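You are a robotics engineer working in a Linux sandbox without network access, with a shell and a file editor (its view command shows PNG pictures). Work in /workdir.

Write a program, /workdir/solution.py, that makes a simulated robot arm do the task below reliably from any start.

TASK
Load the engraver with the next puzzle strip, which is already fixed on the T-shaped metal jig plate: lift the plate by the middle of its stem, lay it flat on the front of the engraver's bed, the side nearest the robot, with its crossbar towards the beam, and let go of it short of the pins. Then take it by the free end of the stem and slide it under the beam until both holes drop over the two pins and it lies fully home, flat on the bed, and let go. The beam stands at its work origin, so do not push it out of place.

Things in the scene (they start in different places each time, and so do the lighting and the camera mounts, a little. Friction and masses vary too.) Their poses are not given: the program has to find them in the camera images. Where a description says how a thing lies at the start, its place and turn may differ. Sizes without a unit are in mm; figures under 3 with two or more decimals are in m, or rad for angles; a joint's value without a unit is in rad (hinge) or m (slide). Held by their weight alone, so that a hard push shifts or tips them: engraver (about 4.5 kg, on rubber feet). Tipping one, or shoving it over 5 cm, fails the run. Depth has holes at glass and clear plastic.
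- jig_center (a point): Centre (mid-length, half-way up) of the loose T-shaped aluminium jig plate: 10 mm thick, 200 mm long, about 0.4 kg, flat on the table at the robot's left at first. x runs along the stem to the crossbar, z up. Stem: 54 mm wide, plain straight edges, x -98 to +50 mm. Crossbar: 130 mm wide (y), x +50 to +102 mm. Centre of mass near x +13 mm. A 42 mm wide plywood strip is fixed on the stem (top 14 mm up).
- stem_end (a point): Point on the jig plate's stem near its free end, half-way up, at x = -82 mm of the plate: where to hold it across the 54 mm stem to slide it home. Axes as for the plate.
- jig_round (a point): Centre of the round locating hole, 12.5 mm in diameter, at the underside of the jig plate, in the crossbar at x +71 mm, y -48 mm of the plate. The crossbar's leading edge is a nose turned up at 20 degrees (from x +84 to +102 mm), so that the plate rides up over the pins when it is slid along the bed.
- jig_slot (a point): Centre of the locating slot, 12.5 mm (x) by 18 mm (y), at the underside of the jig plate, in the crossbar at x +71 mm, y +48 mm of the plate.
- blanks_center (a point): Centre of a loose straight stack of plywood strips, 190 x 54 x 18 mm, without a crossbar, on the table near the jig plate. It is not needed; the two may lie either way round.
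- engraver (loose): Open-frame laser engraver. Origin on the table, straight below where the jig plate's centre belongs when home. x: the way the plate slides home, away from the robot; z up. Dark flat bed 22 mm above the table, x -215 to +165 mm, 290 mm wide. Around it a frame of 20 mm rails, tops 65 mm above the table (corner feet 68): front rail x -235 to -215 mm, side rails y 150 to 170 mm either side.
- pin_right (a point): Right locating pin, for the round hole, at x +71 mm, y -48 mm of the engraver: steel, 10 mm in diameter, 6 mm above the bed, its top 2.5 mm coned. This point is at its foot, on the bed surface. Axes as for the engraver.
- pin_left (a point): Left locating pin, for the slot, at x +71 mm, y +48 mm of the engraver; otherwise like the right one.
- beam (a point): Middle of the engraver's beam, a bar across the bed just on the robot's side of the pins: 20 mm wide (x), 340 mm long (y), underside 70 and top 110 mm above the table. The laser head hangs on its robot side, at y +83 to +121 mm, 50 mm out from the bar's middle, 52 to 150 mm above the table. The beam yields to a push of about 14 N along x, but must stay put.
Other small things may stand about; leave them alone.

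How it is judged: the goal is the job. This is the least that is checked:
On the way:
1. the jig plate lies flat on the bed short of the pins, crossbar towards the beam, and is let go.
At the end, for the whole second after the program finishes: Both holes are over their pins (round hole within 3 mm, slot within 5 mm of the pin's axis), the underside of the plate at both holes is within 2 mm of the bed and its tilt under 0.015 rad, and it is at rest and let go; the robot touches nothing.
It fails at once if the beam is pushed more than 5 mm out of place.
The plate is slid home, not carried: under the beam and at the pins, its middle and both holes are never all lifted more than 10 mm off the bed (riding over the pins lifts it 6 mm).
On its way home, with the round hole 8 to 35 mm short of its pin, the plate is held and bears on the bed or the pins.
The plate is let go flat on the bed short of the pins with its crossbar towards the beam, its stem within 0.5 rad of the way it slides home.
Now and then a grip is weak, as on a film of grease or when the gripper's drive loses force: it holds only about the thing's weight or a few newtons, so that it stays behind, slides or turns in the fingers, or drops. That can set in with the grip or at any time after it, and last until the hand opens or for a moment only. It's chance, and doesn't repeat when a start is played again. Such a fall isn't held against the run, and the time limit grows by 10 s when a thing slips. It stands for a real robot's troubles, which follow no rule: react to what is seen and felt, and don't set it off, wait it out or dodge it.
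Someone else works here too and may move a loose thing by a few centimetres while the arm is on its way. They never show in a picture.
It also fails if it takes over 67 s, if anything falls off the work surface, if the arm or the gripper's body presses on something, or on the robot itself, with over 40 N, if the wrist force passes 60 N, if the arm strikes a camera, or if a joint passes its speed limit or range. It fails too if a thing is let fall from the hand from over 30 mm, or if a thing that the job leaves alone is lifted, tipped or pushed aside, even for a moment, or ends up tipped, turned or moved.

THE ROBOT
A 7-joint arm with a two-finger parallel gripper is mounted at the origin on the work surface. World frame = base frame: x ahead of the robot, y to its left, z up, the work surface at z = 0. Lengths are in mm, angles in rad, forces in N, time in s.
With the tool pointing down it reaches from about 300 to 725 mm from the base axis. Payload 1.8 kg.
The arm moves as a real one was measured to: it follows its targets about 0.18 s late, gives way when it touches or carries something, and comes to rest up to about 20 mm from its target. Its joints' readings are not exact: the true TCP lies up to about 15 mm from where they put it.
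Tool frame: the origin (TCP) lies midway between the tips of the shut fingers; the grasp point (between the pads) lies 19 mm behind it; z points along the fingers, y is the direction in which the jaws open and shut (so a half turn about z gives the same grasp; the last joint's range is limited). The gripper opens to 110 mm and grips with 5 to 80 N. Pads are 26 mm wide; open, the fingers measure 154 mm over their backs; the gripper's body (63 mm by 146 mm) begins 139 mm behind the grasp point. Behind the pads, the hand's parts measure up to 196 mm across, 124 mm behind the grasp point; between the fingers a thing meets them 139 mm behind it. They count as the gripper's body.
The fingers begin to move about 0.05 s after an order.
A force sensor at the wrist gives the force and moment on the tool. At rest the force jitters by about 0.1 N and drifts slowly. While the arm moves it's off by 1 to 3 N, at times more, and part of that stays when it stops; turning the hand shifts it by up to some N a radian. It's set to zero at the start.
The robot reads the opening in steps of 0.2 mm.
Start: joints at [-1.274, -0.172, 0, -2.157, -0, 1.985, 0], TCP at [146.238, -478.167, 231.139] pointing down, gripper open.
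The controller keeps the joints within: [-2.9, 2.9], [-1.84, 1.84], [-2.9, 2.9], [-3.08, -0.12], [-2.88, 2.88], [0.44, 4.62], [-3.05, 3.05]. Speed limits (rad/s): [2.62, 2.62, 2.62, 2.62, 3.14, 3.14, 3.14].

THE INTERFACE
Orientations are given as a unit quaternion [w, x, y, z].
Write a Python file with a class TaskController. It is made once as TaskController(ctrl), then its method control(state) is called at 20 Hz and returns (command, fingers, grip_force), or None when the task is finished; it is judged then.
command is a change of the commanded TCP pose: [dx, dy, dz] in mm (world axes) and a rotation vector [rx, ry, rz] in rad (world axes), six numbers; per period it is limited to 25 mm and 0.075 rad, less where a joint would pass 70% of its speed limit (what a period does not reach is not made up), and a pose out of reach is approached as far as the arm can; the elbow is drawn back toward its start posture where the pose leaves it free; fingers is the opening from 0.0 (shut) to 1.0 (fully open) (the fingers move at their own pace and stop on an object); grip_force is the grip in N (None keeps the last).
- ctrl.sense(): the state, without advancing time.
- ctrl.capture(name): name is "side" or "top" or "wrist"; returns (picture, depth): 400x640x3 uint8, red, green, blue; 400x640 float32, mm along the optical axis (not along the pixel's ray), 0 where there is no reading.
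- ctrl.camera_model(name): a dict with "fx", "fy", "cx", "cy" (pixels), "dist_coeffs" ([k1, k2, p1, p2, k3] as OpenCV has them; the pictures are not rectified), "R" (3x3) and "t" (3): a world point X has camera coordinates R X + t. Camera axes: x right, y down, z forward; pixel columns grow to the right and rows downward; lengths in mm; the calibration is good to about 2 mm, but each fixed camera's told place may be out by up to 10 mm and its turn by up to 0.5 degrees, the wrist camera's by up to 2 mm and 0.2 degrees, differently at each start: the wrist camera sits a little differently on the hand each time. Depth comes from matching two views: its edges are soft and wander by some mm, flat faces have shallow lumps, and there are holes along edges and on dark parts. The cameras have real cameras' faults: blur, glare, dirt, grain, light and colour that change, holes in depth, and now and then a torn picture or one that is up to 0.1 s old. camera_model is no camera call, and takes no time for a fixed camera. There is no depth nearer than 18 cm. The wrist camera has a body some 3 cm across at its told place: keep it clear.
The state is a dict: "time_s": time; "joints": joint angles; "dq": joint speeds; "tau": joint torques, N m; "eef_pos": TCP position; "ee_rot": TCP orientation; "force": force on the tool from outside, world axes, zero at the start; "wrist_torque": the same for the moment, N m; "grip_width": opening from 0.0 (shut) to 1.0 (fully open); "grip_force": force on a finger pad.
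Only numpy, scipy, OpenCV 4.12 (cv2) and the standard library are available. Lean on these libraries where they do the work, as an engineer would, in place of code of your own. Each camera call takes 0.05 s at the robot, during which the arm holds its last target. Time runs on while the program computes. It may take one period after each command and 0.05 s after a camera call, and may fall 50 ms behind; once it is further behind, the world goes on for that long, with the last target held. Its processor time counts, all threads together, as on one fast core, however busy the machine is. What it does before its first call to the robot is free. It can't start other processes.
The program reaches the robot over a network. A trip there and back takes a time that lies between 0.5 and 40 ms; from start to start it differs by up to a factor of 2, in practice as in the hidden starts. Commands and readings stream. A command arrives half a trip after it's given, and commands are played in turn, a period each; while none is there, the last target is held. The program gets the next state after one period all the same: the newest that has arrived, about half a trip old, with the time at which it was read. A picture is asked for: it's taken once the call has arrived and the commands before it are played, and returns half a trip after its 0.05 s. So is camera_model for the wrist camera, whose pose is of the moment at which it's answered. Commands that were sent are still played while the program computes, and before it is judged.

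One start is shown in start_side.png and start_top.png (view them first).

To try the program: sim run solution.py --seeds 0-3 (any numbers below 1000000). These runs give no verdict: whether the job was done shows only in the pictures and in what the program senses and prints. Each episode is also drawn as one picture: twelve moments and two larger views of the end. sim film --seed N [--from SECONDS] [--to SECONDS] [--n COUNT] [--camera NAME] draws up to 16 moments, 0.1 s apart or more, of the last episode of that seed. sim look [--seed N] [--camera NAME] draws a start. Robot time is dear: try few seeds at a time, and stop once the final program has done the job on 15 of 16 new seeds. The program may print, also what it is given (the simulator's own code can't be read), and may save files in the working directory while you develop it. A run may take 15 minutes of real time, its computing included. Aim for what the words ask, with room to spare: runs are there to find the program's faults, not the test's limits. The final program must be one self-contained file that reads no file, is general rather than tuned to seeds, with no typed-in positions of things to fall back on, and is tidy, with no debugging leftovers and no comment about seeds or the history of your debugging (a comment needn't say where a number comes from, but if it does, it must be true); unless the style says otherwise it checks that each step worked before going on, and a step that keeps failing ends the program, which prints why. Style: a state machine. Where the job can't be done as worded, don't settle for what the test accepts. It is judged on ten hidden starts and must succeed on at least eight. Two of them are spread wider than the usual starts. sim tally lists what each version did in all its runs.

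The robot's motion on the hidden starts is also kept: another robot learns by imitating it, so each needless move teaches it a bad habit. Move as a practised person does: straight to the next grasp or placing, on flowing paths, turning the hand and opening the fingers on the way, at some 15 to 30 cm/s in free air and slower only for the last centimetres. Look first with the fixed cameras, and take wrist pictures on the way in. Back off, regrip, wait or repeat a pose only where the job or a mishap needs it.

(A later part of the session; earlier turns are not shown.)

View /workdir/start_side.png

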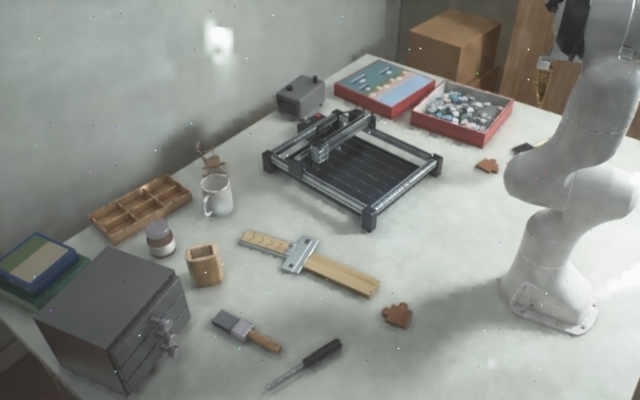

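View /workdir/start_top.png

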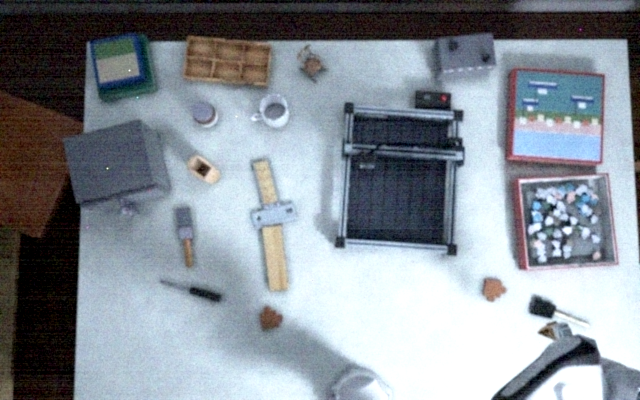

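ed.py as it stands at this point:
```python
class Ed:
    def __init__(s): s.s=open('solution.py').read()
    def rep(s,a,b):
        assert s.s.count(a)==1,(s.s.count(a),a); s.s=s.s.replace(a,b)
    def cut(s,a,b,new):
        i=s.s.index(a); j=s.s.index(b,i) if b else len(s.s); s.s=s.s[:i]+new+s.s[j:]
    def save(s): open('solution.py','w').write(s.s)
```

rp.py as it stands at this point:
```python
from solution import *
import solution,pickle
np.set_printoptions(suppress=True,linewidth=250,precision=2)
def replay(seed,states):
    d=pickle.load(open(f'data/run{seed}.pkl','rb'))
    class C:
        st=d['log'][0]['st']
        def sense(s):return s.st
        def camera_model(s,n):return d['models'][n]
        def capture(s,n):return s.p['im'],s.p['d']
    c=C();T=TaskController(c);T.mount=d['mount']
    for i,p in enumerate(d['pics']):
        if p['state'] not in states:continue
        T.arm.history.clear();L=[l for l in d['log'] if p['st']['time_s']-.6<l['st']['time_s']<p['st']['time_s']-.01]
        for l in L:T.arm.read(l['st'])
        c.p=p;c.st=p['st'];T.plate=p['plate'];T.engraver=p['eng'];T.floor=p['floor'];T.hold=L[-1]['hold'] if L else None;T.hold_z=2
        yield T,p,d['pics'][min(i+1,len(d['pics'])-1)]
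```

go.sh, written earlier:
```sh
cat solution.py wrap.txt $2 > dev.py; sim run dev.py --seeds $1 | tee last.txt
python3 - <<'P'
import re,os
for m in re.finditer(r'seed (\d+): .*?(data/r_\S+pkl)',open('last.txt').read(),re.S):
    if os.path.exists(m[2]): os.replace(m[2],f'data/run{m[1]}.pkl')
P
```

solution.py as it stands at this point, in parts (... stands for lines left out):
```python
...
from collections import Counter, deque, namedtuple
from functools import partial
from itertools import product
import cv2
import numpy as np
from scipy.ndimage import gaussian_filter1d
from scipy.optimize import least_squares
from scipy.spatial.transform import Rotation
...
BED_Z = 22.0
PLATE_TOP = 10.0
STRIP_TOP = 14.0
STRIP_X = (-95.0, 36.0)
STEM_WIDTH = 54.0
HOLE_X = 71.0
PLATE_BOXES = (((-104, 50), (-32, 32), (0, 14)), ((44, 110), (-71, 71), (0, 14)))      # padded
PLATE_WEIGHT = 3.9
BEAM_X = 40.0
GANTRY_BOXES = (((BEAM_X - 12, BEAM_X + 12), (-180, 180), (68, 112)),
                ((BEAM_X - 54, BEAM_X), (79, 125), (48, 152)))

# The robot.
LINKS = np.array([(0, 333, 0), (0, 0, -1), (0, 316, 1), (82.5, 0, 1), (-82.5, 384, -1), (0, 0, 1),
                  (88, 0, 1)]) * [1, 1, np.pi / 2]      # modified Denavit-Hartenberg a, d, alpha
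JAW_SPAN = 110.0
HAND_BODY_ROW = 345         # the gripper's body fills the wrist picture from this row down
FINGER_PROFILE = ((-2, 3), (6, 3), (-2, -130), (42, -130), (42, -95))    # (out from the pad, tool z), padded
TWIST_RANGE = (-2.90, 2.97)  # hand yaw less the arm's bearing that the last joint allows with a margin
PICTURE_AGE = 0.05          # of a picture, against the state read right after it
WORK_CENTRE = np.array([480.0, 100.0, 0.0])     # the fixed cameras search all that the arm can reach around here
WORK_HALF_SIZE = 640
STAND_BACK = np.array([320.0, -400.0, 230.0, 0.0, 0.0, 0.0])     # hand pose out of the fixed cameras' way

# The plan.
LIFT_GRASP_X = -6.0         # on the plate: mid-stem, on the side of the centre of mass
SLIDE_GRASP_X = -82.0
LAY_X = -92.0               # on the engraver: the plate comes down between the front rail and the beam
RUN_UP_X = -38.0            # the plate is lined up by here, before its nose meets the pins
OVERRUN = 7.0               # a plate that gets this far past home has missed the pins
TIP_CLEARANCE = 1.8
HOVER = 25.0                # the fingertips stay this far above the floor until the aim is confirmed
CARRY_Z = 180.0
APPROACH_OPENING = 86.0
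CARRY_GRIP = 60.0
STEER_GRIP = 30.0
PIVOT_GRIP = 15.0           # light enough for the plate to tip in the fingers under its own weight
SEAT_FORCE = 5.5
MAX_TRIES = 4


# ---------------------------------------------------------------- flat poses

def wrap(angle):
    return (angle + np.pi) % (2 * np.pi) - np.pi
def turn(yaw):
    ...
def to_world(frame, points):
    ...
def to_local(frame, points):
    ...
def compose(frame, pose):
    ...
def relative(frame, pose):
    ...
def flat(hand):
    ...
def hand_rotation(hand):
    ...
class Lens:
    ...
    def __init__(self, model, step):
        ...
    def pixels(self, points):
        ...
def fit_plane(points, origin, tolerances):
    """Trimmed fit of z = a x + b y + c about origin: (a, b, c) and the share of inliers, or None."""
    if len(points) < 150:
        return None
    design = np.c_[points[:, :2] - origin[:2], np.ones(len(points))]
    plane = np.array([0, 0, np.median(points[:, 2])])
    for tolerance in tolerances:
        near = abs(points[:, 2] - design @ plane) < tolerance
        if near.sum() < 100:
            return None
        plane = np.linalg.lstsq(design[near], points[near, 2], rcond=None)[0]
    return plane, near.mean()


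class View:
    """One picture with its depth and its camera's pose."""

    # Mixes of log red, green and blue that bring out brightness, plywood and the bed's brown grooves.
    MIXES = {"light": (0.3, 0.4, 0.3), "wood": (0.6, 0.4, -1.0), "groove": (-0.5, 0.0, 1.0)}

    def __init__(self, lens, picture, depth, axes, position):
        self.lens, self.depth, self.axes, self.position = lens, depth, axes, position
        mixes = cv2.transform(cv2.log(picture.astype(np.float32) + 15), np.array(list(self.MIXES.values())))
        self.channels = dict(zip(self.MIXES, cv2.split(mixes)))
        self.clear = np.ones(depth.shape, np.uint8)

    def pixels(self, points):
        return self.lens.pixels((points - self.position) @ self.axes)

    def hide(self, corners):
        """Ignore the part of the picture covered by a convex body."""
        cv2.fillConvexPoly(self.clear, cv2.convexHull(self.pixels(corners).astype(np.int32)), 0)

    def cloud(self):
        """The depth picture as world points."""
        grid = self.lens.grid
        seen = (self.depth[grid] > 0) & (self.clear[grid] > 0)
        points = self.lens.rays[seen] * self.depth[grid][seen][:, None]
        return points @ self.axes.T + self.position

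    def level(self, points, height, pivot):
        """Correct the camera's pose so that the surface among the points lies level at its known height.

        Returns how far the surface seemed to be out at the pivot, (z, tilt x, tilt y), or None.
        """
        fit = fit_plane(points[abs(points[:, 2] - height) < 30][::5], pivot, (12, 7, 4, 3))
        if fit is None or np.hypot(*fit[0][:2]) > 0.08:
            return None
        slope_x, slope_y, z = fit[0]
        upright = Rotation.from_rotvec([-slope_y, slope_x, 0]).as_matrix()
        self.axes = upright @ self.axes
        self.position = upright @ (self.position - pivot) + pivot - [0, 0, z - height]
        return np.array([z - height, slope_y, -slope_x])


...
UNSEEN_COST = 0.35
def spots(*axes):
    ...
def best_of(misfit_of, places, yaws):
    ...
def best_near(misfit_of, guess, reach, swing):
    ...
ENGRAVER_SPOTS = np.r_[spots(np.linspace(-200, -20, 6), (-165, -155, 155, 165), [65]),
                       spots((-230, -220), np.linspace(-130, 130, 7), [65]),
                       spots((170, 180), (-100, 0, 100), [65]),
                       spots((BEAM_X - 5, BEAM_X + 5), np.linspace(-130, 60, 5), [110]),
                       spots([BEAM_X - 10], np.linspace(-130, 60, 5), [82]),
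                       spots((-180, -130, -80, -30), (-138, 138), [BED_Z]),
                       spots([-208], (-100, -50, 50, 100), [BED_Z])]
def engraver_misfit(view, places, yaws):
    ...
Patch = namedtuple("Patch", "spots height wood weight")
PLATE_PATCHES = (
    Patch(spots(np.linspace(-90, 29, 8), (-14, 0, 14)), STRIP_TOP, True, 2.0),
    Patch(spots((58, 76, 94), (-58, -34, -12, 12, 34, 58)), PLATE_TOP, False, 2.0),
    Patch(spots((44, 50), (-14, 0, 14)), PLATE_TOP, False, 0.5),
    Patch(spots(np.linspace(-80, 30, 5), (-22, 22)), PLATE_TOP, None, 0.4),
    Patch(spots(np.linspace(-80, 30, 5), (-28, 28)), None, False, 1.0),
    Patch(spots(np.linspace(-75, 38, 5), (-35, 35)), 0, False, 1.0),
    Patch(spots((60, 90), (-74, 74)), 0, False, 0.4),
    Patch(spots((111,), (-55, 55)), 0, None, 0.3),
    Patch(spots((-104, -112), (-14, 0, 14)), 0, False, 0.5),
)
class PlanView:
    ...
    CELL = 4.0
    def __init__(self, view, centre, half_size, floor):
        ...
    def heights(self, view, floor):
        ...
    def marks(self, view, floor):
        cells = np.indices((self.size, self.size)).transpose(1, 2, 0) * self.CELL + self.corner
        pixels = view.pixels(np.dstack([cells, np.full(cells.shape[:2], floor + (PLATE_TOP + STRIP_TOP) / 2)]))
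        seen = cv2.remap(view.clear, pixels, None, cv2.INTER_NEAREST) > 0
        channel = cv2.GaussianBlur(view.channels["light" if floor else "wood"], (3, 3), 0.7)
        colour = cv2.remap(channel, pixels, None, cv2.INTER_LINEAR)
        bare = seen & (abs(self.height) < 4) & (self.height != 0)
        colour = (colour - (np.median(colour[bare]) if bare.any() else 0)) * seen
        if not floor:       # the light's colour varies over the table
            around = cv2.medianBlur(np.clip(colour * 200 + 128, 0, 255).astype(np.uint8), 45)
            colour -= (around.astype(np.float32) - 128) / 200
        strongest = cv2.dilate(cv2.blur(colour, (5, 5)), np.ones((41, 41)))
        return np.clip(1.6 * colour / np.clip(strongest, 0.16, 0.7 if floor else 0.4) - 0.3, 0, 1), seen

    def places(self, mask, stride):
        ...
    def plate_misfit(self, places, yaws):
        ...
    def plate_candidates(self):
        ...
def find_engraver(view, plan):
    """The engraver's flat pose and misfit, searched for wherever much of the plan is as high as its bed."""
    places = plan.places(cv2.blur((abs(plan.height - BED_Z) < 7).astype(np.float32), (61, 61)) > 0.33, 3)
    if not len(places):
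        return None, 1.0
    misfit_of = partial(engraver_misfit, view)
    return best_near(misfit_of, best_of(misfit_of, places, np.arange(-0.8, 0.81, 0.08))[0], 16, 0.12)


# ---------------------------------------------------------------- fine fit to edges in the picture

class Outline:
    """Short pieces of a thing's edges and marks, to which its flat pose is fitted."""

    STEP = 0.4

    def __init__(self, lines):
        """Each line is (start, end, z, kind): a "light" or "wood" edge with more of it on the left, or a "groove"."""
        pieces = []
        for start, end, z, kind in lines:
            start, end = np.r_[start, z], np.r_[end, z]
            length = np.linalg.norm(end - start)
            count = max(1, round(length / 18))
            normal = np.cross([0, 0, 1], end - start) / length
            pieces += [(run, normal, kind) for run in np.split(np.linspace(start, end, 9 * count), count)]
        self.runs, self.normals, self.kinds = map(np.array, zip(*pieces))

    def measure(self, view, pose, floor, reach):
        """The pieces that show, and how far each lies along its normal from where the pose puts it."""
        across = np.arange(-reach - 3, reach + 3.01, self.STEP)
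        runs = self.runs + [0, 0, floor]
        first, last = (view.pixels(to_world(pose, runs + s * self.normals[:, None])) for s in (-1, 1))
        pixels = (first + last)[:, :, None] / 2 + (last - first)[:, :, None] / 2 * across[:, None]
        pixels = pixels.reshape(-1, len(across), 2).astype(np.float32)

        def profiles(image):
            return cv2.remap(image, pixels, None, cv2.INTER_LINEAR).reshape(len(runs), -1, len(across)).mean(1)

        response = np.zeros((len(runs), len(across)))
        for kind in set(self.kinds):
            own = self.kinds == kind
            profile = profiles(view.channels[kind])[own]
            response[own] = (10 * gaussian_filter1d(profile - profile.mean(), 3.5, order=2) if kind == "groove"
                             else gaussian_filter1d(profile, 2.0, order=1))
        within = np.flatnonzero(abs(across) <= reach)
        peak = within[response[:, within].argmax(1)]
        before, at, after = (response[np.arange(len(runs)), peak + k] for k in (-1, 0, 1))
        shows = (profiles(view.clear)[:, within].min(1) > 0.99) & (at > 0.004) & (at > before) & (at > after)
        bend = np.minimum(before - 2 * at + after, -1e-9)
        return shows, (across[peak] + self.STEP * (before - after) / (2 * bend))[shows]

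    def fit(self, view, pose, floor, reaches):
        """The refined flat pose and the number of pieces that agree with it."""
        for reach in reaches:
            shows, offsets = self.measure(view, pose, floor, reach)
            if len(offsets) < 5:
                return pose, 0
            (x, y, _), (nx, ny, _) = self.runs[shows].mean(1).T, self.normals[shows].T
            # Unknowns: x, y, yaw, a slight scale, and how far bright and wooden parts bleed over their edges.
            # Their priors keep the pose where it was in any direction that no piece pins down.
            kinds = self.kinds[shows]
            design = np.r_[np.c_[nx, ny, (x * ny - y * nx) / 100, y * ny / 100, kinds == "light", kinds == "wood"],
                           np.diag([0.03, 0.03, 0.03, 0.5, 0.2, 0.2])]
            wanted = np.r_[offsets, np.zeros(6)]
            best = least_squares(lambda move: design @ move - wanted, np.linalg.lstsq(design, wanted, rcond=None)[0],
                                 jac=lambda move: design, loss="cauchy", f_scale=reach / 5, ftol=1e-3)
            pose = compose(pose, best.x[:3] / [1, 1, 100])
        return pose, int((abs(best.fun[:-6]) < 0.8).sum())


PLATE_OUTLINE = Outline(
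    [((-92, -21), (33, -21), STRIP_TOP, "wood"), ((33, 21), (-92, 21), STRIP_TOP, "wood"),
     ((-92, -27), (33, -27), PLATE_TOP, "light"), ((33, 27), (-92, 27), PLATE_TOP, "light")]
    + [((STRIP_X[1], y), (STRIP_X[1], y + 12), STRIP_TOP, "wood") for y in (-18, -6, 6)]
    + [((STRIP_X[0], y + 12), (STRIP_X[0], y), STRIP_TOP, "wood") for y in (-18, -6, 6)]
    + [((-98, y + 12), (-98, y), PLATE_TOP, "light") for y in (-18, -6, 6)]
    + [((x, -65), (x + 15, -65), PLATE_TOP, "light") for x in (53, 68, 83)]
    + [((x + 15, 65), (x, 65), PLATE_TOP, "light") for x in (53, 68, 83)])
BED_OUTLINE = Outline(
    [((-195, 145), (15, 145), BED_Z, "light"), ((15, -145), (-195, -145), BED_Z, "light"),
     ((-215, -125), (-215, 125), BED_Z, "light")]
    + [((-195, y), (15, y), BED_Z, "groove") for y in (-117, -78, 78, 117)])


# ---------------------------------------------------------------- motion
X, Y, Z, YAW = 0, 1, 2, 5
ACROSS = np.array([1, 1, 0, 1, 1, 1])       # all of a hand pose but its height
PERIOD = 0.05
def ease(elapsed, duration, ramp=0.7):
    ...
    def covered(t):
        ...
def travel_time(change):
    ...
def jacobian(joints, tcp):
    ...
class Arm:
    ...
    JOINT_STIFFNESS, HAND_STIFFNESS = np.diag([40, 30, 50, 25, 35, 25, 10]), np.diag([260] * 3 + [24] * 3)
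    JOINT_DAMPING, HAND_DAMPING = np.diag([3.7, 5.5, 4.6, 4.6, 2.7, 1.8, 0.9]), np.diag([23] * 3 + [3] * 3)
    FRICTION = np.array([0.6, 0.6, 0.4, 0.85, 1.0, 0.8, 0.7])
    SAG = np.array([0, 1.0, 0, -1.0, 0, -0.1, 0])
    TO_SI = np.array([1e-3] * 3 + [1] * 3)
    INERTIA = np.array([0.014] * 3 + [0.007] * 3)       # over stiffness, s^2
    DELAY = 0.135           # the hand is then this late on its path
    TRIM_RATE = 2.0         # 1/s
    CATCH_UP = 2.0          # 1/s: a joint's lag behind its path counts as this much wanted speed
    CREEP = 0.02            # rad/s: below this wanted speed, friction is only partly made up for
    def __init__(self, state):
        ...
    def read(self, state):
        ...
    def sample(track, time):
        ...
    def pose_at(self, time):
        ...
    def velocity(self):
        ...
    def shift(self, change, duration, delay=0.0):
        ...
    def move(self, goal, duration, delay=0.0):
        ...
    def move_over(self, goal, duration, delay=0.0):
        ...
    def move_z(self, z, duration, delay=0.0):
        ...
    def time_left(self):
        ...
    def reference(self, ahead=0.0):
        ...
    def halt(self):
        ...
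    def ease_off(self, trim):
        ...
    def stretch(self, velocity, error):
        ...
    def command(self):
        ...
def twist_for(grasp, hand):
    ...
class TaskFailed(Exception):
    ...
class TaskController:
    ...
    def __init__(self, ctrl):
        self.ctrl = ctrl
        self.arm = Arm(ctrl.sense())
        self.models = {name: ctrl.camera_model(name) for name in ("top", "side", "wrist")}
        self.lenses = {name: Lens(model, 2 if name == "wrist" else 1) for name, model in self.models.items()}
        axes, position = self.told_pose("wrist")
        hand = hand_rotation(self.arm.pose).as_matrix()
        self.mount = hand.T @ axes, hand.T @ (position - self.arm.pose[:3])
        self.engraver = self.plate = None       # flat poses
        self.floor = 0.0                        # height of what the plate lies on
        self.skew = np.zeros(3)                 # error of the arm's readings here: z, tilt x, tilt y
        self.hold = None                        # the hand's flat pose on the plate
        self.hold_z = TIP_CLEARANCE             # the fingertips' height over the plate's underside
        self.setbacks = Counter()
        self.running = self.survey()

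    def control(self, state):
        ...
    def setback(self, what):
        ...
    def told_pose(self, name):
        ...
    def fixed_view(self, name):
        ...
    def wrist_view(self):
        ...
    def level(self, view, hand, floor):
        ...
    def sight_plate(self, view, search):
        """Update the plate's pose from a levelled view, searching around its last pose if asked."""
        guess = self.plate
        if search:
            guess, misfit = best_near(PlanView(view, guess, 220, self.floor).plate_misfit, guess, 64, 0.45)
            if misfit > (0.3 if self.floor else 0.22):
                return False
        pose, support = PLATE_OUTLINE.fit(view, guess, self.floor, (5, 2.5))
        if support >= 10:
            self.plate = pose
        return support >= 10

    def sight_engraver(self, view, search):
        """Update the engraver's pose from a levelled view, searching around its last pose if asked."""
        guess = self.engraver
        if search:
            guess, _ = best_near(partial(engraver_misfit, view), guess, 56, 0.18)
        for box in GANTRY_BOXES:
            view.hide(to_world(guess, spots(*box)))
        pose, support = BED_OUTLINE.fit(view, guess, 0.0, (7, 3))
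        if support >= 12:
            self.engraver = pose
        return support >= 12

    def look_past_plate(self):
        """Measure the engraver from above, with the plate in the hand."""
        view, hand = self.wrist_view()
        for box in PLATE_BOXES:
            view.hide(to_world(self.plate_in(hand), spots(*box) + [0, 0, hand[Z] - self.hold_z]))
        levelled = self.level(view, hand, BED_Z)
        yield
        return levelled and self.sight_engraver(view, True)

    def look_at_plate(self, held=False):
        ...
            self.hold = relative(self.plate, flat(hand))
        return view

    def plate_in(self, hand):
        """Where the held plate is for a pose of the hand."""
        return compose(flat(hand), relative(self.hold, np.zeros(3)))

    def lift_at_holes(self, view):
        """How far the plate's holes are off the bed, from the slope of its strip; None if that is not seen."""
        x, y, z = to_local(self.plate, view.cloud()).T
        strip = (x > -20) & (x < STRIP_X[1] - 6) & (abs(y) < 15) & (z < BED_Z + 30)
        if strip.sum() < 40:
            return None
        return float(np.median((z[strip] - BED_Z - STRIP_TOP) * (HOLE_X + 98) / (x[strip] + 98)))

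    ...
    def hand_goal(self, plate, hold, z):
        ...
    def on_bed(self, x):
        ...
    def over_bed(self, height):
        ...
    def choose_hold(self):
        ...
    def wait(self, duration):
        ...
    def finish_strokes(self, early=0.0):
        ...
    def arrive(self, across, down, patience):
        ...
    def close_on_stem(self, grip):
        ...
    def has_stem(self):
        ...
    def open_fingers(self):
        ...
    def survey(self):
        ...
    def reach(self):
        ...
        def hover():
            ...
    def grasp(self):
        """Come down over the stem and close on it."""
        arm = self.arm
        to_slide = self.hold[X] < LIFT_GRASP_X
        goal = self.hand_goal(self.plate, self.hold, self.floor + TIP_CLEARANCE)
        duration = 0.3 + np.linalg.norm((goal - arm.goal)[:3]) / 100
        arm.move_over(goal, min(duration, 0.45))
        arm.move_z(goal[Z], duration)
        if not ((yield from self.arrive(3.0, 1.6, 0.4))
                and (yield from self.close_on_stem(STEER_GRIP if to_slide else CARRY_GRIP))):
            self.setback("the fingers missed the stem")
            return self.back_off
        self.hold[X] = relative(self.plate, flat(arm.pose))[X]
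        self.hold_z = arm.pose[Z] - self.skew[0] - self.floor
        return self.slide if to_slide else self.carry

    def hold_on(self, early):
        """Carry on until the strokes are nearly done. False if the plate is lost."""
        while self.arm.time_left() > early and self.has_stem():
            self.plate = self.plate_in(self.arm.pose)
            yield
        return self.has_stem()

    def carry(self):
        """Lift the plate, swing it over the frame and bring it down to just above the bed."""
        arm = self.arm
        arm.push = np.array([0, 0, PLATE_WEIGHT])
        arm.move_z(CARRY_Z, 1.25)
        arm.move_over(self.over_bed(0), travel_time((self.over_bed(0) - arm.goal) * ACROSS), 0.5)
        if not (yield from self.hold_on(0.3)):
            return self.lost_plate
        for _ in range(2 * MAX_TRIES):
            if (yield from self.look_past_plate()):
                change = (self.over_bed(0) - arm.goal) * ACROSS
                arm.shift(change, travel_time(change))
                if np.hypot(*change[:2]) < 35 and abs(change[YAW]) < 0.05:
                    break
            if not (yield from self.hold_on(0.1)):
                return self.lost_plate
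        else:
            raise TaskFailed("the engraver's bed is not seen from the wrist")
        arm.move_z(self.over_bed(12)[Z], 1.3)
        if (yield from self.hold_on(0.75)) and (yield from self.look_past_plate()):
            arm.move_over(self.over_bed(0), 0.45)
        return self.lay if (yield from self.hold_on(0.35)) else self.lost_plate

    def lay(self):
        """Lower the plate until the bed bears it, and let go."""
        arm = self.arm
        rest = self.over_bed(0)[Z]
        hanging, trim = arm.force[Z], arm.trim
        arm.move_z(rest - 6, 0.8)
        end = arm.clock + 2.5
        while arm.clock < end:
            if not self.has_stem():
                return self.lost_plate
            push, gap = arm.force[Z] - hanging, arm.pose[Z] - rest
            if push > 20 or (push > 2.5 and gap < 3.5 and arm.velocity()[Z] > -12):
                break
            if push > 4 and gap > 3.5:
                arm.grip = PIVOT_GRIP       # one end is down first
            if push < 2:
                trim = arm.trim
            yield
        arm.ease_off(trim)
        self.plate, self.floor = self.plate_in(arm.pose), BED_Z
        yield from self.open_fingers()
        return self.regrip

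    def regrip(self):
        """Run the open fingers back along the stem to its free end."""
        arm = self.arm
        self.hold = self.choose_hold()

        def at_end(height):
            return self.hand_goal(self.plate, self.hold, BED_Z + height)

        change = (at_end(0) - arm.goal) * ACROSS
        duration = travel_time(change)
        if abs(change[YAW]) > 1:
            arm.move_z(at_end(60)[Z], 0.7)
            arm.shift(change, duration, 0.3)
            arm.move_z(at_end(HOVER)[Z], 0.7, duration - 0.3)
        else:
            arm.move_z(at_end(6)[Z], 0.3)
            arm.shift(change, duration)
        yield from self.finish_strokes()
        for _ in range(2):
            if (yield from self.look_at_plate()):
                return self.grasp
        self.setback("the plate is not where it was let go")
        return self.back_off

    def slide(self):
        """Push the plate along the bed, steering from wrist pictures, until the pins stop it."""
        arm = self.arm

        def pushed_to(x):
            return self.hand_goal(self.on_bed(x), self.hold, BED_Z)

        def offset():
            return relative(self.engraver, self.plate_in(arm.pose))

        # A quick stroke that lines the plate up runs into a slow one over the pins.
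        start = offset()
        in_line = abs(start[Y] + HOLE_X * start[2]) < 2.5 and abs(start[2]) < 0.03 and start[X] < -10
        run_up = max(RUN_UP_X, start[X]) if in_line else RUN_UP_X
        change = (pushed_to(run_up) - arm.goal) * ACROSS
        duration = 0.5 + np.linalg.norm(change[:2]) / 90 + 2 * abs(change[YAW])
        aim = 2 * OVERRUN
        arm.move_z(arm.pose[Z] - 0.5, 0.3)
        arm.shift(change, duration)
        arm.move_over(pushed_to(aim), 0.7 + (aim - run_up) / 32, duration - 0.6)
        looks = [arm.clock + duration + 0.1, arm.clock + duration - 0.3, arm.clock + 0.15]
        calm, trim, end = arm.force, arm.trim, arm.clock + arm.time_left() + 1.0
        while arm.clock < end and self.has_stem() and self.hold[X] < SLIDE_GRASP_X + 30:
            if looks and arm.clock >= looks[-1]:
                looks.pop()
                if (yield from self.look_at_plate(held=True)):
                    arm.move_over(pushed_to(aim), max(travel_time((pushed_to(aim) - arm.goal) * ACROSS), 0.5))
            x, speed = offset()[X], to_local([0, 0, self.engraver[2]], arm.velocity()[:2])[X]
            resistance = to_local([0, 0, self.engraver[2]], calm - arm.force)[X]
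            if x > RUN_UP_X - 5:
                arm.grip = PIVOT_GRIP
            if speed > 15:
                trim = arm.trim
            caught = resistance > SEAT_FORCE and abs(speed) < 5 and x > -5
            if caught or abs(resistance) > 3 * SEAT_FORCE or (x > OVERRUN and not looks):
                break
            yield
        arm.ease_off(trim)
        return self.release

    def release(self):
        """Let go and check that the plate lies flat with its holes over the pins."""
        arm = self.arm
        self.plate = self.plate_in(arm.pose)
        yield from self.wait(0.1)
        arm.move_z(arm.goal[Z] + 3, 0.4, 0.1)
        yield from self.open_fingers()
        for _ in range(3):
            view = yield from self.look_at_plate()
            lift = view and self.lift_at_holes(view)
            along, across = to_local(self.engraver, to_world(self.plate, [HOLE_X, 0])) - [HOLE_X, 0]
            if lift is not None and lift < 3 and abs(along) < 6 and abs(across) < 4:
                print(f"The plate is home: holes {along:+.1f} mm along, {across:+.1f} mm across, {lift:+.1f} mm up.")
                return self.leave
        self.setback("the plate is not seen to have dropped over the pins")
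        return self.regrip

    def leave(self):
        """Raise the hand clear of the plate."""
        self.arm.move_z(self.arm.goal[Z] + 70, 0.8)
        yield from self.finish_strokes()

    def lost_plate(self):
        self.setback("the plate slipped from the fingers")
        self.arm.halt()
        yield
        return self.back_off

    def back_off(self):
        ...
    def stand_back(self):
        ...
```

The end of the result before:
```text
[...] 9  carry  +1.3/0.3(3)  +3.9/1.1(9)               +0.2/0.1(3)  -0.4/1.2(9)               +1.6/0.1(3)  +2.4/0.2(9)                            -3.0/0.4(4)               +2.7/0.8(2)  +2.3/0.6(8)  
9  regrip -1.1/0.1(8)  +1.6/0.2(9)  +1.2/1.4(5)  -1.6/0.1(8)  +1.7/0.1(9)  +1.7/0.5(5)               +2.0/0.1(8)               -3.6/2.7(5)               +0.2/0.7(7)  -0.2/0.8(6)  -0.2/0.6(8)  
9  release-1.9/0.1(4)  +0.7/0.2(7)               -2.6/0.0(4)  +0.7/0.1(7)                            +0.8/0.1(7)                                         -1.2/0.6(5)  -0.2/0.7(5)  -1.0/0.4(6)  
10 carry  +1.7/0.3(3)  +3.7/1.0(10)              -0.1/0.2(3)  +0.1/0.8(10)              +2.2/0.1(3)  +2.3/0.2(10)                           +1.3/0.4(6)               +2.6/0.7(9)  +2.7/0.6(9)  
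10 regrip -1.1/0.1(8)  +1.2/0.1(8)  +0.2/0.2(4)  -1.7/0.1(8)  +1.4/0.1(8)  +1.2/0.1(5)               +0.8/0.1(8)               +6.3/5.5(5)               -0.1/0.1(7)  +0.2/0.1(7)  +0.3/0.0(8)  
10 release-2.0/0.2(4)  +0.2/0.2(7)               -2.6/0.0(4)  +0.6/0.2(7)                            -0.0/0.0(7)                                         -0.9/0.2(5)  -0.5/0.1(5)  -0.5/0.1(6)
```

```bash
cd /workdir; python3 - <<'E'
from ed import Ed
e=Ed()
e.cut("    # Mixes of log red","\n    def __init__(self, lens",'''    # Mixes of log red, green and blue that bring out brightness and plywood.
    MIXES = {"light": (0.3, 0.4, 0.3), "wood": (0.6, 0.4, -1.0)}
''')
e.rep('''    def cloud(self):''','''    def channel(self, name):
        """The picture as "light", as "wood", or as "bed": how near each pixel is to the bed's height."""
        if name not in self.channels:
            rise = cv2.resize(self.lens.rays @ self.axes[2].astype(np.float32), self.depth.shape[::-1])
            off = abs(rise * self.depth + np.float32(self.position[2] - BED_Z))
            self.channels[name] = np.maximum(1 - off / BED_Z, 0)
        return self.channels[name]

    def cloud(self):''')
e.rep('view.channels["light" if floor else "wood"]','view.channel("light" if floor else "wood")')
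e.cut("            profile = profiles(view.channels[kind])","        within =",'''            profile = profiles(view.channel("light" if kind == "slot" else kind))[own]
            response[own] = (gaussian_filter1d(profile - profile.mean(), 6.0, order=2) * 8 if kind == "slot"
                             else gaussian_filter1d(profile, 2.0, order=1))
''')
e.rep("np.arange(-reach - 3, reach + 3.01, self.STEP)","np.arange(-reach - 6, reach + 6.01, self.STEP)")
e.rep('''"""Each line is (start, end, z, kind): a "light" or "wood" edge with more of it on the left, or a "groove"."""''',
 '''"""Each line is (start, end, z, kind): the name of a channel that is higher on its left, or a dark "slot"."""''')
e.cut("            # Unknowns: x, y, yaw","            best = least_squares",'''            # Unknowns: x, y, yaw, a slight scale, and how far each channel bleeds over its edges.
            # Their priors keep the pose where it was in any direction that no piece pins down.
            bleeds = self.kinds[shows, None] == ["light", "wood", "bed"]
            design = np.r_[np.c_[nx, ny, (x * ny - y * nx) / 100, y * ny / 100, bleeds], self.PRIORS]
            wanted = np.r_[offsets, np.zeros(len(self.PRIORS))]
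''')
e.rep("    STEP = 0.4\n","    STEP = 0.4\n    PRIORS = np.diag([0.03, 0.03, 0.03, 0.5, 0.2, 0.2, 0.2])\n")
e.rep("best.fun[:-6]","best.fun[:len(offsets)]")
e.rep("f_scale=reach / 5","f_scale=reach / 6")
e.cut("BED_OUTLINE = ","\n\n# ------",'''BED_EDGES = (((-195, 145), (15, 145)), ((15, -145), (-195, -145)), ((-215, -125), (-215, 125)))
ENGRAVER_OUTLINE = Outline(
    [(start, end, BED_Z, "light") for start, end in BED_EDGES]
    + [(end, start, BED_Z, "bed") for start, end in BED_EDGES]
    + [((-195, y), (0, y), RAIL_TOP, "slot") for y in (-160, 160)]
    + [((-225, -125), (-225, 125), RAIL_TOP, "slot"), ((BEAM_X, -130), (BEAM_X, 60), BEAM_TOP, "slot")])
''')
e.cut("GANTRY_BOXES = ","\n\n",'''BEAM_TOP = 110.0
RAIL_TOP = 65.0
LASER_HEAD_BOX = ((BEAM_X - 54, BEAM_X), (79, 125), (48, 152))      # padded''')
e.s=e.s.replace("[65])","[RAIL_TOP])").replace("[110])","[BEAM_TOP])")
e.rep('''        for box in GANTRY_BOXES:
            view.hide(to_world(guess, spots(*box)))
        pose, support = BED_OUTLINE.fit(view, guess, 0.0, (7, 3))''','''        view.hide(to_world(guess, spots(*LASER_HEAD_BOX)))
        pose, support = ENGRAVER_OUTLINE.fit(view, guess, 0.0, (12, 3))''')
e.cut('''        """Measure the engraver from above''',"        for box in PLATE_BOXES",'''        """Measure the engraver from above with the plate in the hand, and how the plate hangs."""
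        view, hand = self.wrist_view()
        self.droop = self.droop_in(view, hand)
''')
e.rep('''    def lift_at_holes''','''    def droop_in(self, view, hand):
        """How far the lower end of the carried plate hangs down, from the slope of its strip at the fingers."""
        points = to_local(flat(hand), view.cloud()) - [0, 0, hand[Z] + STRIP_TOP - self.hold_z]
        fit = fit_plane(points[(abs(points) < (35, 15, 35)).all(1)], np.zeros(2), (70, 8, 3))
        return PLATE_REACH * (1.0 if fit is None else abs(np.sin(np.arctan(fit[0]))))

    def lift_at_holes''')
e.rep("(a, b, c) and the share of inliers, or None","(a, b, c), or None for too few points")
e.rep("return plane, near.mean()","return plane")
e.rep("np.hypot(*fit[0][:2])","np.hypot(*fit[:2])")
e.rep("slope_x, slope_y, z = fit[0]","slope_x, slope_y, z = fit")
e.rep("PLATE_WEIGHT = 3.9\n","PLATE_REACH = 110.0         # from a mid-stem hold to the farther end\nPLATE_WEIGHT = 3.9\n")
e.rep("        self.setbacks = Counter()","        self.droop = 0.0                        # of the carried plate's lower end\n        self.setbacks = Counter()")
e.cut("    def hold_on(self","    def regrip(self",'''    def hold_on(self, early):
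        """Carry on until the strokes are nearly done. False if the plate is lost or meets something."""
        arm = self.arm
        calm = arm.force
        while self.has_stem() and np.linalg.norm(arm.force - calm) < 14:
            self.plate = self.plate_in(arm.pose)
            if arm.time_left() <= early:
                return True
            yield
        arm.halt()
        return False

    def carry(self):
        """Lift the plate and swing it over the frame, to above the front of the bed."""
        arm = self.arm
        arm.push = np.array([0, 0, PLATE_WEIGHT])
        arm.move_z(CARRY_Z, 1.25)
        arm.move_over(self.over_bed(0), travel_time((self.over_bed(0) - arm.goal) * ACROSS), 0.5)
        for _ in range(2 * MAX_TRIES):
            if not (yield from self.hold_on(0.3)):
                if self.has_stem():
                    raise TaskFailed("the carried plate is caught on something")
                return self.lost_plate
            if (yield from self.look_past_plate()):
                change = (self.over_bed(0) - arm.goal) * ACROSS
                arm.shift(change, travel_time(change))
                if np.hypot(*change[:2]) < 35 and abs(change[YAW]) < 0.06:
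                    return self.lay
        raise TaskFailed("the engraver's bed is not seen from the wrist")

    def lay(self):
        """Lower the plate between the front rail and the beam until the bed bears it, and let go."""
        arm = self.arm
        hanging, trim = arm.force[Z], arm.trim
        arm.move_z(self.over_bed(10 + self.droop)[Z], 1.3)
        if (yield from self.hold_on(0.85)) and (yield from self.look_past_plate()):
            arm.move_over(self.over_bed(0), 0.45)
        if (yield from self.hold_on(0.35)):
            hanging = min(hanging, arm.force[Z])
        rest = self.over_bed(0)[Z]
        arm.move_z(rest - 6, 0.5 + (arm.goal[Z] - rest) / 45)
        end = arm.clock + arm.time_left() + 1.5
        while arm.clock < end:
            if not self.has_stem():
                return self.lost_plate
            push, gap = arm.force[Z] - hanging, arm.pose[Z] - rest
            if push > 20 or (push > 2.5 and gap < 3.5 and arm.velocity()[Z] > -12):
                break
            if push > 6:
                arm.grip = PIVOT_GRIP       # one end is down first
            if arm.velocity()[Z] < -20:
                trim = arm.trim
            yield
        arm.ease_off(trim)
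        self.plate, self.floor = self.plate_in(arm.pose), BED_Z
        yield from self.open_fingers()
        if arm.pose[Z] - rest < 8:
            return self.regrip
        self.setback("the plate did not come down flat on the bed")
        return self.back_off

''')
e.rep("        self.arm.halt()\n        yield\n        return self.back_off","        self.arm.halt()\n        yield from self.open_fingers()\n        return self.back_off")
e.rep("self.close_on_stem(STEER_GRIP if to_slide else CARRY_GRIP)","self.close_on_stem(PIVOT_GRIP if to_slide else CARRY_GRIP)")
e.rep("        arm.move_z(arm.pose[Z] - 0.5, 0.3)\n","        if abs(change[YAW]) > 0.06:\n            arm.grip = STEER_GRIP\n        arm.move_z(arm.pose[Z] - 0.5, 0.3)\n")
e.rep("looks = [arm.clock + duration + 0.1, arm.clock + duration - 0.3, arm.clock + 0.15]","looks = [arm.clock + after for after in (duration + 0.35, duration - 0.2, 0.1)]")
e.rep("self.hold[X] < SLIDE_GRASP_X + 30:","self.hold[X] < held_at + 10:")
e.rep("        calm, trim, end = arm.force, arm.trim, arm.clock + arm.time_left() + 1.0\n","        calm, trim, held_at, end = arm.force, arm.trim, self.hold[X], arm.clock + arm.time_left() + 1.0\n")
e.rep("if caught or abs(resistance) > 3 * SEAT_FORCE or","if caught or abs(resistance) > 2 * SEAT_FORCE or")
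e.rep("abs(speed) < 5 and x > -5","abs(speed) < 5 and x > -OVERRUN")
e.rep("OVERRUN = 7.0 ","OVERRUN = 8.0 ")
e.rep("            if x > RUN_UP_X - 5:","            if abs(x - RUN_UP_X) < 5:")
e.rep("MAX_TRIES = 4","MAX_TRIES = 5")
e.cut("        for _ in range(3):\n            view = yield","    def leave",'''        for _ in range(3):
            view = yield from self.look_at_plate()
            if view is None:
                continue
            along, across = to_local(self.engraver, to_world(self.plate, [HOLE_X, 0])) - [HOLE_X, 0]
            if abs(along) > 10:
                break
            # This near home the crossbar covers the pins, so it can only lie flat with them in its holes.
            lift = self.lift_at_holes(view)
            if lift is not None and lift < 2 and abs(across) < 5:
                print(f"The plate is home: holes {along:+.1f} mm along, {across:+.1f} mm across, {lift:+.1f} mm up.")
                return self.leave
        self.setback("the plate has slipped or has not dropped over the pins")
        return self.regrip

''')
e.save()
E
cat > t5.py <<'E'
from rp import *
import time
f=Outline.fit;N=[]
def g(s,*a):
    o=f(s,*a);N.append(o[1]);return o
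Outline.fit=g
for s in range(11):
  e=None;r=''
  for T,p,nx in replay(s,('carry','regrip','slide','release')):
    if e is not None:T.engraver=e
    N.clear();G=T.look_past_plate() if p['state']=='carry' else T.look_at_plate(p['state']=='slide')
    for _ in G:pass
    e=T.engraver;r+=' %s(%.1f %.1f %.0f n%d%s)'%(p['state'][:3],e[0],e[1],e[2]*1e3,N[0],' d%.0f'%T.droop if p['state']=='carry' else '')
    if p['state']=='release':r+=' => %s'%(relative(e,T.plate)*[1,1,1e3]);break
  q=[l['st']['joints'][6] for l in pickle.load(open(f'data/run{s}.pkl','rb'))['log']]
  print(s,r,'q7 %.2f %.2f'%(min(q),max(q)))
E
python3 t5.py
```

```text
0  car(529.5 -86.9 12 n32 d1) car(528.3 -86.4 11 n53 d3) reg(532.1 -81.8 21 n55) sli(532.1 -81.7 20 n44) sli(532.1 -82.9 20 n44) sli(532.1 -83.3 19 n43) rel(532.1 -84.1 20 n29) => [-1.56  0.06 -2.28] q7 -2.70 0.00
1  car(657.0 -33.1 -53 n34 d3) car(656.4 -32.0 -46 n40 d2) car(660.7 -31.7 -42 n35 d2) reg(661.1 -27.5 -37 n54) sli(661.1 -27.2 -39 n42) sli(661.1 -28.6 -38 n44) sli(661.0 -29.1 -38 n44) rel(661.0 -30.3 -41 n28) => [3.73 0.16 0.1 ] q7 -1.86 0.03
2  car(556.8 -159.4 43 n32 d3) car(555.8 -158.1 55 n56 d2) reg(556.9 -154.3 61 n48) sli(556.9 -154.4 60 n45) sli(556.9 -155.4 59 n45) sli(556.9 -155.7 60 n44) rel(557.0 -156.5 59 n29) => [0.94 0.24 0.25] q7 -2.62 0.00
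3  car(551.1 -117.2 -116 n34 d2) car(549.4 -115.1 -102 n47 d1) reg(548.1 -110.7 -95 n49) sli(548.1 -110.5 -95 n47) sli(548.0 -111.5 -96 n45) sli(548.0 -111.9 -96 n45) rel(547.9 -112.9 -96 n29) => [ 0.5   0.12 -1.13] q7 -1.74 0.00
4  car(581.2 -130.2 25 n40 d2) car(580.0 -128.5 34 n47 d2) reg(580.2 -123.9 47 n51) sli(580.2 -123.8 46 n44) sli(580.2 -125.1 45 n45) sli(580.3 -125.4 45 n45) rel(580.3 -126.4 45 n29) => [ 0.79  0.49 -1.67] q7 -2.35 0.00
5  car(595.5 -59.8 -79 n52 d2) car(594.5 -59.0 -74 n52 d2) reg(602.5 -55.5 -70 n56) sli(602.5 -55.2 -68 n44) sli(602.5 -56.4 -69 n49) sli(602.4 -56.8 -69 n44) rel(602.4 -57.8 -68 n30) => [ 2.54 -0.42 -3.33] q7 -2.32 0.04
6  car(643.4 -142.4 56 n62 d0) car(644.0 -141.7 61 n74 d0) reg(642.6 -141.8 65 n57) sli(642.5 -141.1 67 n44) sli(642.6 -142.3 66 n44) sli(642.6 -142.7 65 n44) rel(642.7 -143.8 64 n29) => [ 0.79  0.54 -1.92] q7 -0.33 2.85
7  car(654.7 -91.0 -170 n39 d2) car(654.8 -90.2 -163 n40 d2) reg(657.4 -86.3 -158 n56) sli(657.4 -86.0 -158 n46) sli(657.2 -87.3 -157 n45) sli(657.1 -87.9 -158 n45) rel(656.9 -89.1 -158 n25) => [-31.49   0.26   2.56] q7 -1.83 0.07
8  car(581.5 -162.3 -160 n37 d3) car(578.4 -159.0 -143 n47 d2) reg(583.1 -155.2 -136 n49) sli(583.1 -155.4 -138 n47) sli(583.0 -156.4 -138 n44) sli(582.9 -156.7 -137 n44) rel(582.8 -157.7 -139 n29) => [ 0.28 -0.03 -1.19] q7 -1.76 0.00
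9  car(605.3 -202.2 -112 n28 d1) car(604.2 -201.7 -107 n53 d2) reg(612.1 -198.4 -100 n55) sli(612.1 -198.4 -101 n45) sli(612.0 -199.6 -102 n45) sli(611.9 -199.9 -101 n45) rel(611.8 -200.9 -102 n29) => [ 2.29 -0.37 -1.4 ] q7 -1.86 0.00
10  car(657.2 -147.7 -131 n40 d3) car(655.5 -146.8 -124 n45 d1) reg(656.2 -142.7 -116 n55) sli(656.2 -142.5 -116 n45) sli(656.1 -143.8 -116 n44) sli(656.0 -144.3 -117 n45) rel(655.9 -145.3 -119 n29) => [ 0.69  0.48 -2.66] q7 -2.56 0.00
```

```bash
cd /workdir; cat > t6.py <<'E'
from rp import *
f=Outline.measure
def g(s,v,p,fl,r):
    sh,o=f(s,v,p,fl,r);k=abs(s.normals[sh][:,0])>.5
    print('   ','P' if s is PLATE_OUTLINE else 'E',r,p,[(str(a)[0],int(x),round(float(b),1)) for a,x,b in zip(s.kinds[sh][k],s.runs[sh][k,0,0],(o*s.normals[sh][:,0])[k])]);return sh,o
Outline.measure=g
for s,st in((0,'release'),(1,'release'),(5,'carry'),(9,'carry'),(9,'regrip')):
  for T,p,nx in replay(s,(st,)):
    print(s,st)
    for _ in (T.look_past_plate() if st=='carry' else T.look_at_plate()):pass
E
python3 t6.py
```

```text
0 release
    E 12 [532.85 -83.37   0.02] []
    E 3 [532.87 -84.13   0.02] []
    P 5 [525.7  -83.79   0.02] [('w', -95, 4.2), ('w', -95, 4.6)]
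    P 2.5 [529.41 -84.09   0.02] [('w', 36, 1.7), ('w', 36, 1.5), ('w', 36, 1.7), ('w', -95, 0.4), ('w', -95, 0.8)]
1 release
    E 12 [661.67 -29.21  -0.04] []
    E 3 [661.62 -30.51  -0.04] []
    P 5 [667.39 -30.11  -0.08] [('w', 36, -0.9), ('w', 36, -1.5), ('w', 36, -2.1), ('w', -95, -4.8), ('w', -95, -5.0), ('w', -95, -5.0), ('l', -98, -3.5), ('l', -98, -4.2), ('l', -98, -5.0)]
    P 2.5 [664.5  -30.26  -0.04] [('w', 36, 1.6), ('w', 36, 1.4), ('w', 36, 1.3), ('w', -95, -2.4), ('w', -95, -2.1), ('w', -95, -1.8), ('l', -98, -1.0), ('l', -98, -1.2), ('l', -98, -1.5)]
5 carry
    E 12 [596.   -56.    -0.08] [('s', 40, -0.4), ('s', 40, -0.4), ('s', 40, -0.4)]
    E 3 [594.93 -59.64  -0.08] [('s', 40, -0.1), ('s', 40, -0.0), ('s', 40, 0.1), ('s', 40, 0.1), ('s', 40, 0.4), ('s', 40, 0.5), ('s', 40, 0.6), ('s', 40, 0.6), ('s', 40, 0.8), ('s', 40, 0.9), ('s', 40, 1.0)]
5 carry
    E 12 [595.67 -60.12  -0.11] [('s', 40, 3.7), ('s', 40, 3.1)]
    E 3 [594.63 -59.62  -0.08] [('s', 40, -0.1), ('s', 40, -0.0), ('s', 40, -0.1), ('s', 40, -0.2), ('s', 40, -0.1), ('s', 40, -0.1), ('s', 40, -0.1), ('s', 40, -0.2), ('s', 40, -0.2), ('s', 40, -0.3), ('s', 40, -0.2)]
9 carry
    E 12 [ 608.   -200.     -0.12] [('s', 40, -1.5), ('s', 40, -1.6), ('s', 40, -1.7), ('s', 40, -1.8)]
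    E 3 [ 605.27 -202.38   -0.11] [('s', 40, -0.1), ('s', 40, 0.0), ('s', 40, 0.0), ('s', 40, 0.1)]
9 carry
    E 12 [ 607.39 -205.07   -0.14] []
    E 3 [ 607.76 -202.39   -0.11] []
9 regrip
    E 12 [ 607.34 -205.46   -0.11] [('l', -215, 6.0), ('l', -215, 5.6), ('l', -215, 5.6), ('l', -215, 5.1), ('l', -215, 5.7), ('b', -215, 4.4), ('b', -215, 4.5), ('b', -215, 4.9), ('b', -215, 5.2)]
    E 3 [ 612.32 -198.46   -0.1 ] [('l', -215, 1.5), ('l', -215, 1.1), ('l', -215, 1.6), ('l', -215, 1.1), ('l', -215, 2.4), ('b', -215, 0.9), ('b', -215, 0.8), ('b', -215, 0.6), ('b', -215, 1.1), ('s', -225, -0.4), ('s', -225, -0.4), ('s', -225, -0.2), ('s', -225, -0.3), ('s', -225, -0.2)]
    P 5 [ 514.23 -195.88   -0.11] [('w', 36, 3.1), ('w', 36, 2.9), ('w', 36, 3.3), ('w', -95, 3.1), ('w', -95, 4.7), ('l', -98, 3.7), ('l', -98, 3.2)]
    P 2.5 [ 517.55 -195.85   -0.11] [('w', 36, -0.2), ('w', 36, -0.3), ('w', 36, 0.1), ('w', -95, -0.3), ('w', -95, 1.4), ('w', -95, 2.0), ('l', -98, 1.4), ('l', -98, 0.4), ('l', -98, -0.1)]
```

```bash
cd /workdir; python3 - <<'E'
from ed import Ed
e=Ed()
e.rep("BEAM_X = 40.0","BEAM_X = 37.0               # give or take some mm")
e.rep("LAY_X = -92.0","LAY_X = -94.0")
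e.rep("LASER_HEAD_BOX = ((BEAM_X - 54,","BEAM_BOX = ((BEAM_X - 17, BEAM_X + 17), (-170, 170), (68, 112))     # padded\nLASER_HEAD_BOX = ((BEAM_X - 57,")
e.rep('''along its normal from where the pose puts it."""
        across = np.arange(-reach - 6, reach + 6.01, self.STEP)''','''along its normal from where the pose puts it.

        They are looked for within reach, which is given for the thing's x and y.
        """
        across = np.arange(-max(reach) - 6, max(reach) + 6.01, self.STEP)''')
e.cut("        within = np.flatnonzero","        before, at","""        within = abs(across) <= (abs(self.normals[:, :2]) @ reach)[:, None]
        peak = np.where(within, response, -1).argmax(1)
""")
e.rep("(profiles(view.clear)[:, within].min(1) > 0.99)","((profiles(view.clear) > 0.99) | ~within).all(1)")
e.rep("f_scale=reach / 6","f_scale=min(reach) / 6")
e.rep("self.floor, (5, 2.5))","self.floor, ((11, 5), (3, 2.5)))")
e.rep("ENGRAVER_OUTLINE.fit(view, guess, 0.0, (12, 3))","outline.fit(view, guess, 0.0, ((14, 11), (3, 3)))")
e.rep("def sight_engraver(self, view, search):","def sight_engraver(self, view, search, outline=FRAME_OUTLINE):")
e.rep("return levelled and self.sight_engraver(view, True)","return levelled and self.sight_engraver(view, True, FRAME_AND_BEAM_OUTLINE)")
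e.cut("ENGRAVER_OUTLINE = ","\n\n# -----",'''FRAME_LINES = ([(start, end, BED_Z, "light") for start, end in BED_EDGES]
               + [(end, start, BED_Z, "bed") for start, end in BED_EDGES]
               + [((-195, y), (0, y), RAIL_TOP, "slot") for y in (-160, 160)]
               + [((-225, -125), (-225, 125), RAIL_TOP, "slot")])
FRAME_OUTLINE = Outline(FRAME_LINES)
# The carried plate hides the frame's front, so the beam has to stand in for it.
FRAME_AND_BEAM_OUTLINE = Outline(FRAME_LINES + [((BEAM_X, -130), (BEAM_X, 60), BEAM_TOP, "slot")])
''')
e.rep('''        guess = self.plate
''','''        guess = self.plate
        if self.floor:
            view.hide(to_world(self.engraver, spots(*BEAM_BOX)))
''')
e.save()
E
python3 t5.py | sed 's/car.*rel/rel/'
cat > h1.txt <<'E'
# fault injection, chosen per start
def HOOK(s,r):
    c,f,g=r; k=int(s.models['top']['t'][0]); nm=s.running.__name__; d=s.__dict__.setdefault('h',{}); t=s.arm.time
    d.setdefault(nm,t); first=not s.setbacks
    if k==108 and first and nm in('carry','lay') : g=5            # seed 3: feeble grip
    if k==116 and first and nm=='carry' and t-d['carry']>1.0: f=.7  # seed 4: drop over table
    if k==77 and first and nm=='carry' and t-d['carry']>2.3: f=.7   # seed 8: drop over bed
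    if k==124 and first and nm=='slide' and 'b' not in d:            # seed 9: aim 7 mm beside pins
        d['b']=1; o=s.on_bed; s.on_bed=lambda x:o(x)+[0,0 if s.setbacks else 7,0]
    return c,f,g
E
bash go.sh 3,4,8,9 h1.txt
```

```text
0  rel(532.1 -84.1 20 n27) => [ 1.33  0.11 -1.9 ] q7 -2.70 0.00
1  rel(661.0 -30.3 -41 n26) => [ 2.22  0.13 -0.46] q7 -1.86 0.03
2  rel(557.0 -156.5 58 n27) => [1.46 0.27 0.4 ] q7 -2.62 0.00
3  rel(547.9 -112.9 -96 n27) => [ 1.99  0.08 -1.77] q7 -1.74 0.00
4  rel(580.3 -126.4 44 n27) => [ 1.46  0.48 -1.93] q7 -2.35 0.00
5  rel(602.4 -57.8 -68 n30) => [ 0.78 -0.41 -3.3 ] q7 -2.32 0.04
6  rel(642.7 -143.8 64 n27) => [ 1.36  0.53 -2.34] q7 -0.33 2.85
7  rel(656.9 -89.1 -158 n23) => [-31.49   0.25   1.69] q7 -1.83 0.07
8  rel(582.8 -157.7 -139 n27) => [ 1.32 -0.04 -1.14] q7 -1.76 0.00
9  rel(611.9 -200.9 -102 n27) => [ 1.29 -0.36 -1.19] q7 -1.86 0.00
10  rel(655.9 -145.3 -119 n27) => [ 1.44  0.5  -2.01] q7 -2.56 0.00
seed 3: ran (19.81 s, 0.15 s of it while the program computed)
  peaks (forces smoothed over 0.04 s; joint_speed as a share of its limit): {'wrist_N': 10.55, 'joint_speed': 0.3}; upsets: ['jig was moved 25 mm at 3.4 s']
  printed:
    data/r_108.55.pkl
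    0.01 reach; 4.92 grasp; 5.78 carry; 8.79 lay; 13.26 regrip; 14.28 grasp; 14.93 slide; 17.32 release; The plate is home: holes +1.9 mm along, -0.1 mm across, -0.1 mm up.
    17.69 leave; 18.49 end; 
seed 4: ran (21.87 s, 0.28 s of it while the program computed)
  peaks (forces smoothed over 0.04 s; joint_speed as a share of its limit): {'wrist_N': 8.5, 'joint_speed': 0.31}
  printed:
    data/r_116.32.pkl
    0.06 reach; 4.79 grasp; 5.69 carry; 6.9 s: the plate slipped from the fingers; trying again.
    6.89 back_off; 7.96 reach; 9.63 grasp; 10.48 carry; 13.34 lay; 15.16 regrip; 16.17 grasp; 16.82 slide; 19.41 release; The plate is home: holes +1.2 mm along, +0.2 mm across, -0.1 mm up.
    19.77 leave; 20.57 end; 
seed 8: ran (17.65 s, 0.11 s of it while the program computed)
  peaks (forces smoothed over 0.04 s; joint_speed as a share of its limit): {'wrist_N': 9.53, 'joint_speed': 0.29}; upsets: ['jig was moved 16 mm at 3.6 s']
  printed:
    data/r_77.72.pkl
    0.01 reach; 4.61 grasp; 5.51 carry; 8.0 s: the plate slipped from the fingers; trying again.
    8.01 back_off; 9.03 reach; 11.16 grasp; 12.06 slide; 15.18 release; The plate is home: holes +1.9 mm along, -0.2 mm across, -0.1 mm up.
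    15.54 leave; 16.34 end; 
seed 9: ran (25.27 s, 0.14 s of it while the program computed)
  peaks (forces smoothed over 0.04 s; joint_speed as a share of its limit): {'wrist_N': 9.14, 'joint_speed': 0.28}; upsets: ['jig was moved 22 mm at 3.4 s']
  printed:
    data/r_124.93.pkl
    0.01 reach; 4.47 grasp; 5.33 carry; 5.6 s: the plate slipped from the fingers; trying again.
    5.62 lost_plate; 5.88 back_off; 6.94 reach; 8.62 grasp; 9.53 carry; 9.8 s: the plate slipped from the fingers; trying again.
    9.82 lost_plate; 10.07 back_off; 11.09 reach; 12.78 grasp; 13.68 carry; 16.64 lay; 18.41 regrip; 19.43 grasp; 20.23 slide; 22.78 release; The plate is home: holes +1.1 mm along, +0.4 mm across, -0.1 mm up.
    23.15 leave; 23.95 end; 
seed 3 drawn, picture: /workdir/pics/film_25_3.png
seed 4 drawn, picture: /workdir/pics/film_25_4.png
seed 8 drawn, picture: /workdir/pics/film_25_8.png
seed 9 drawn, picture: /workdir/pics/film_25_9.png
4 run
```

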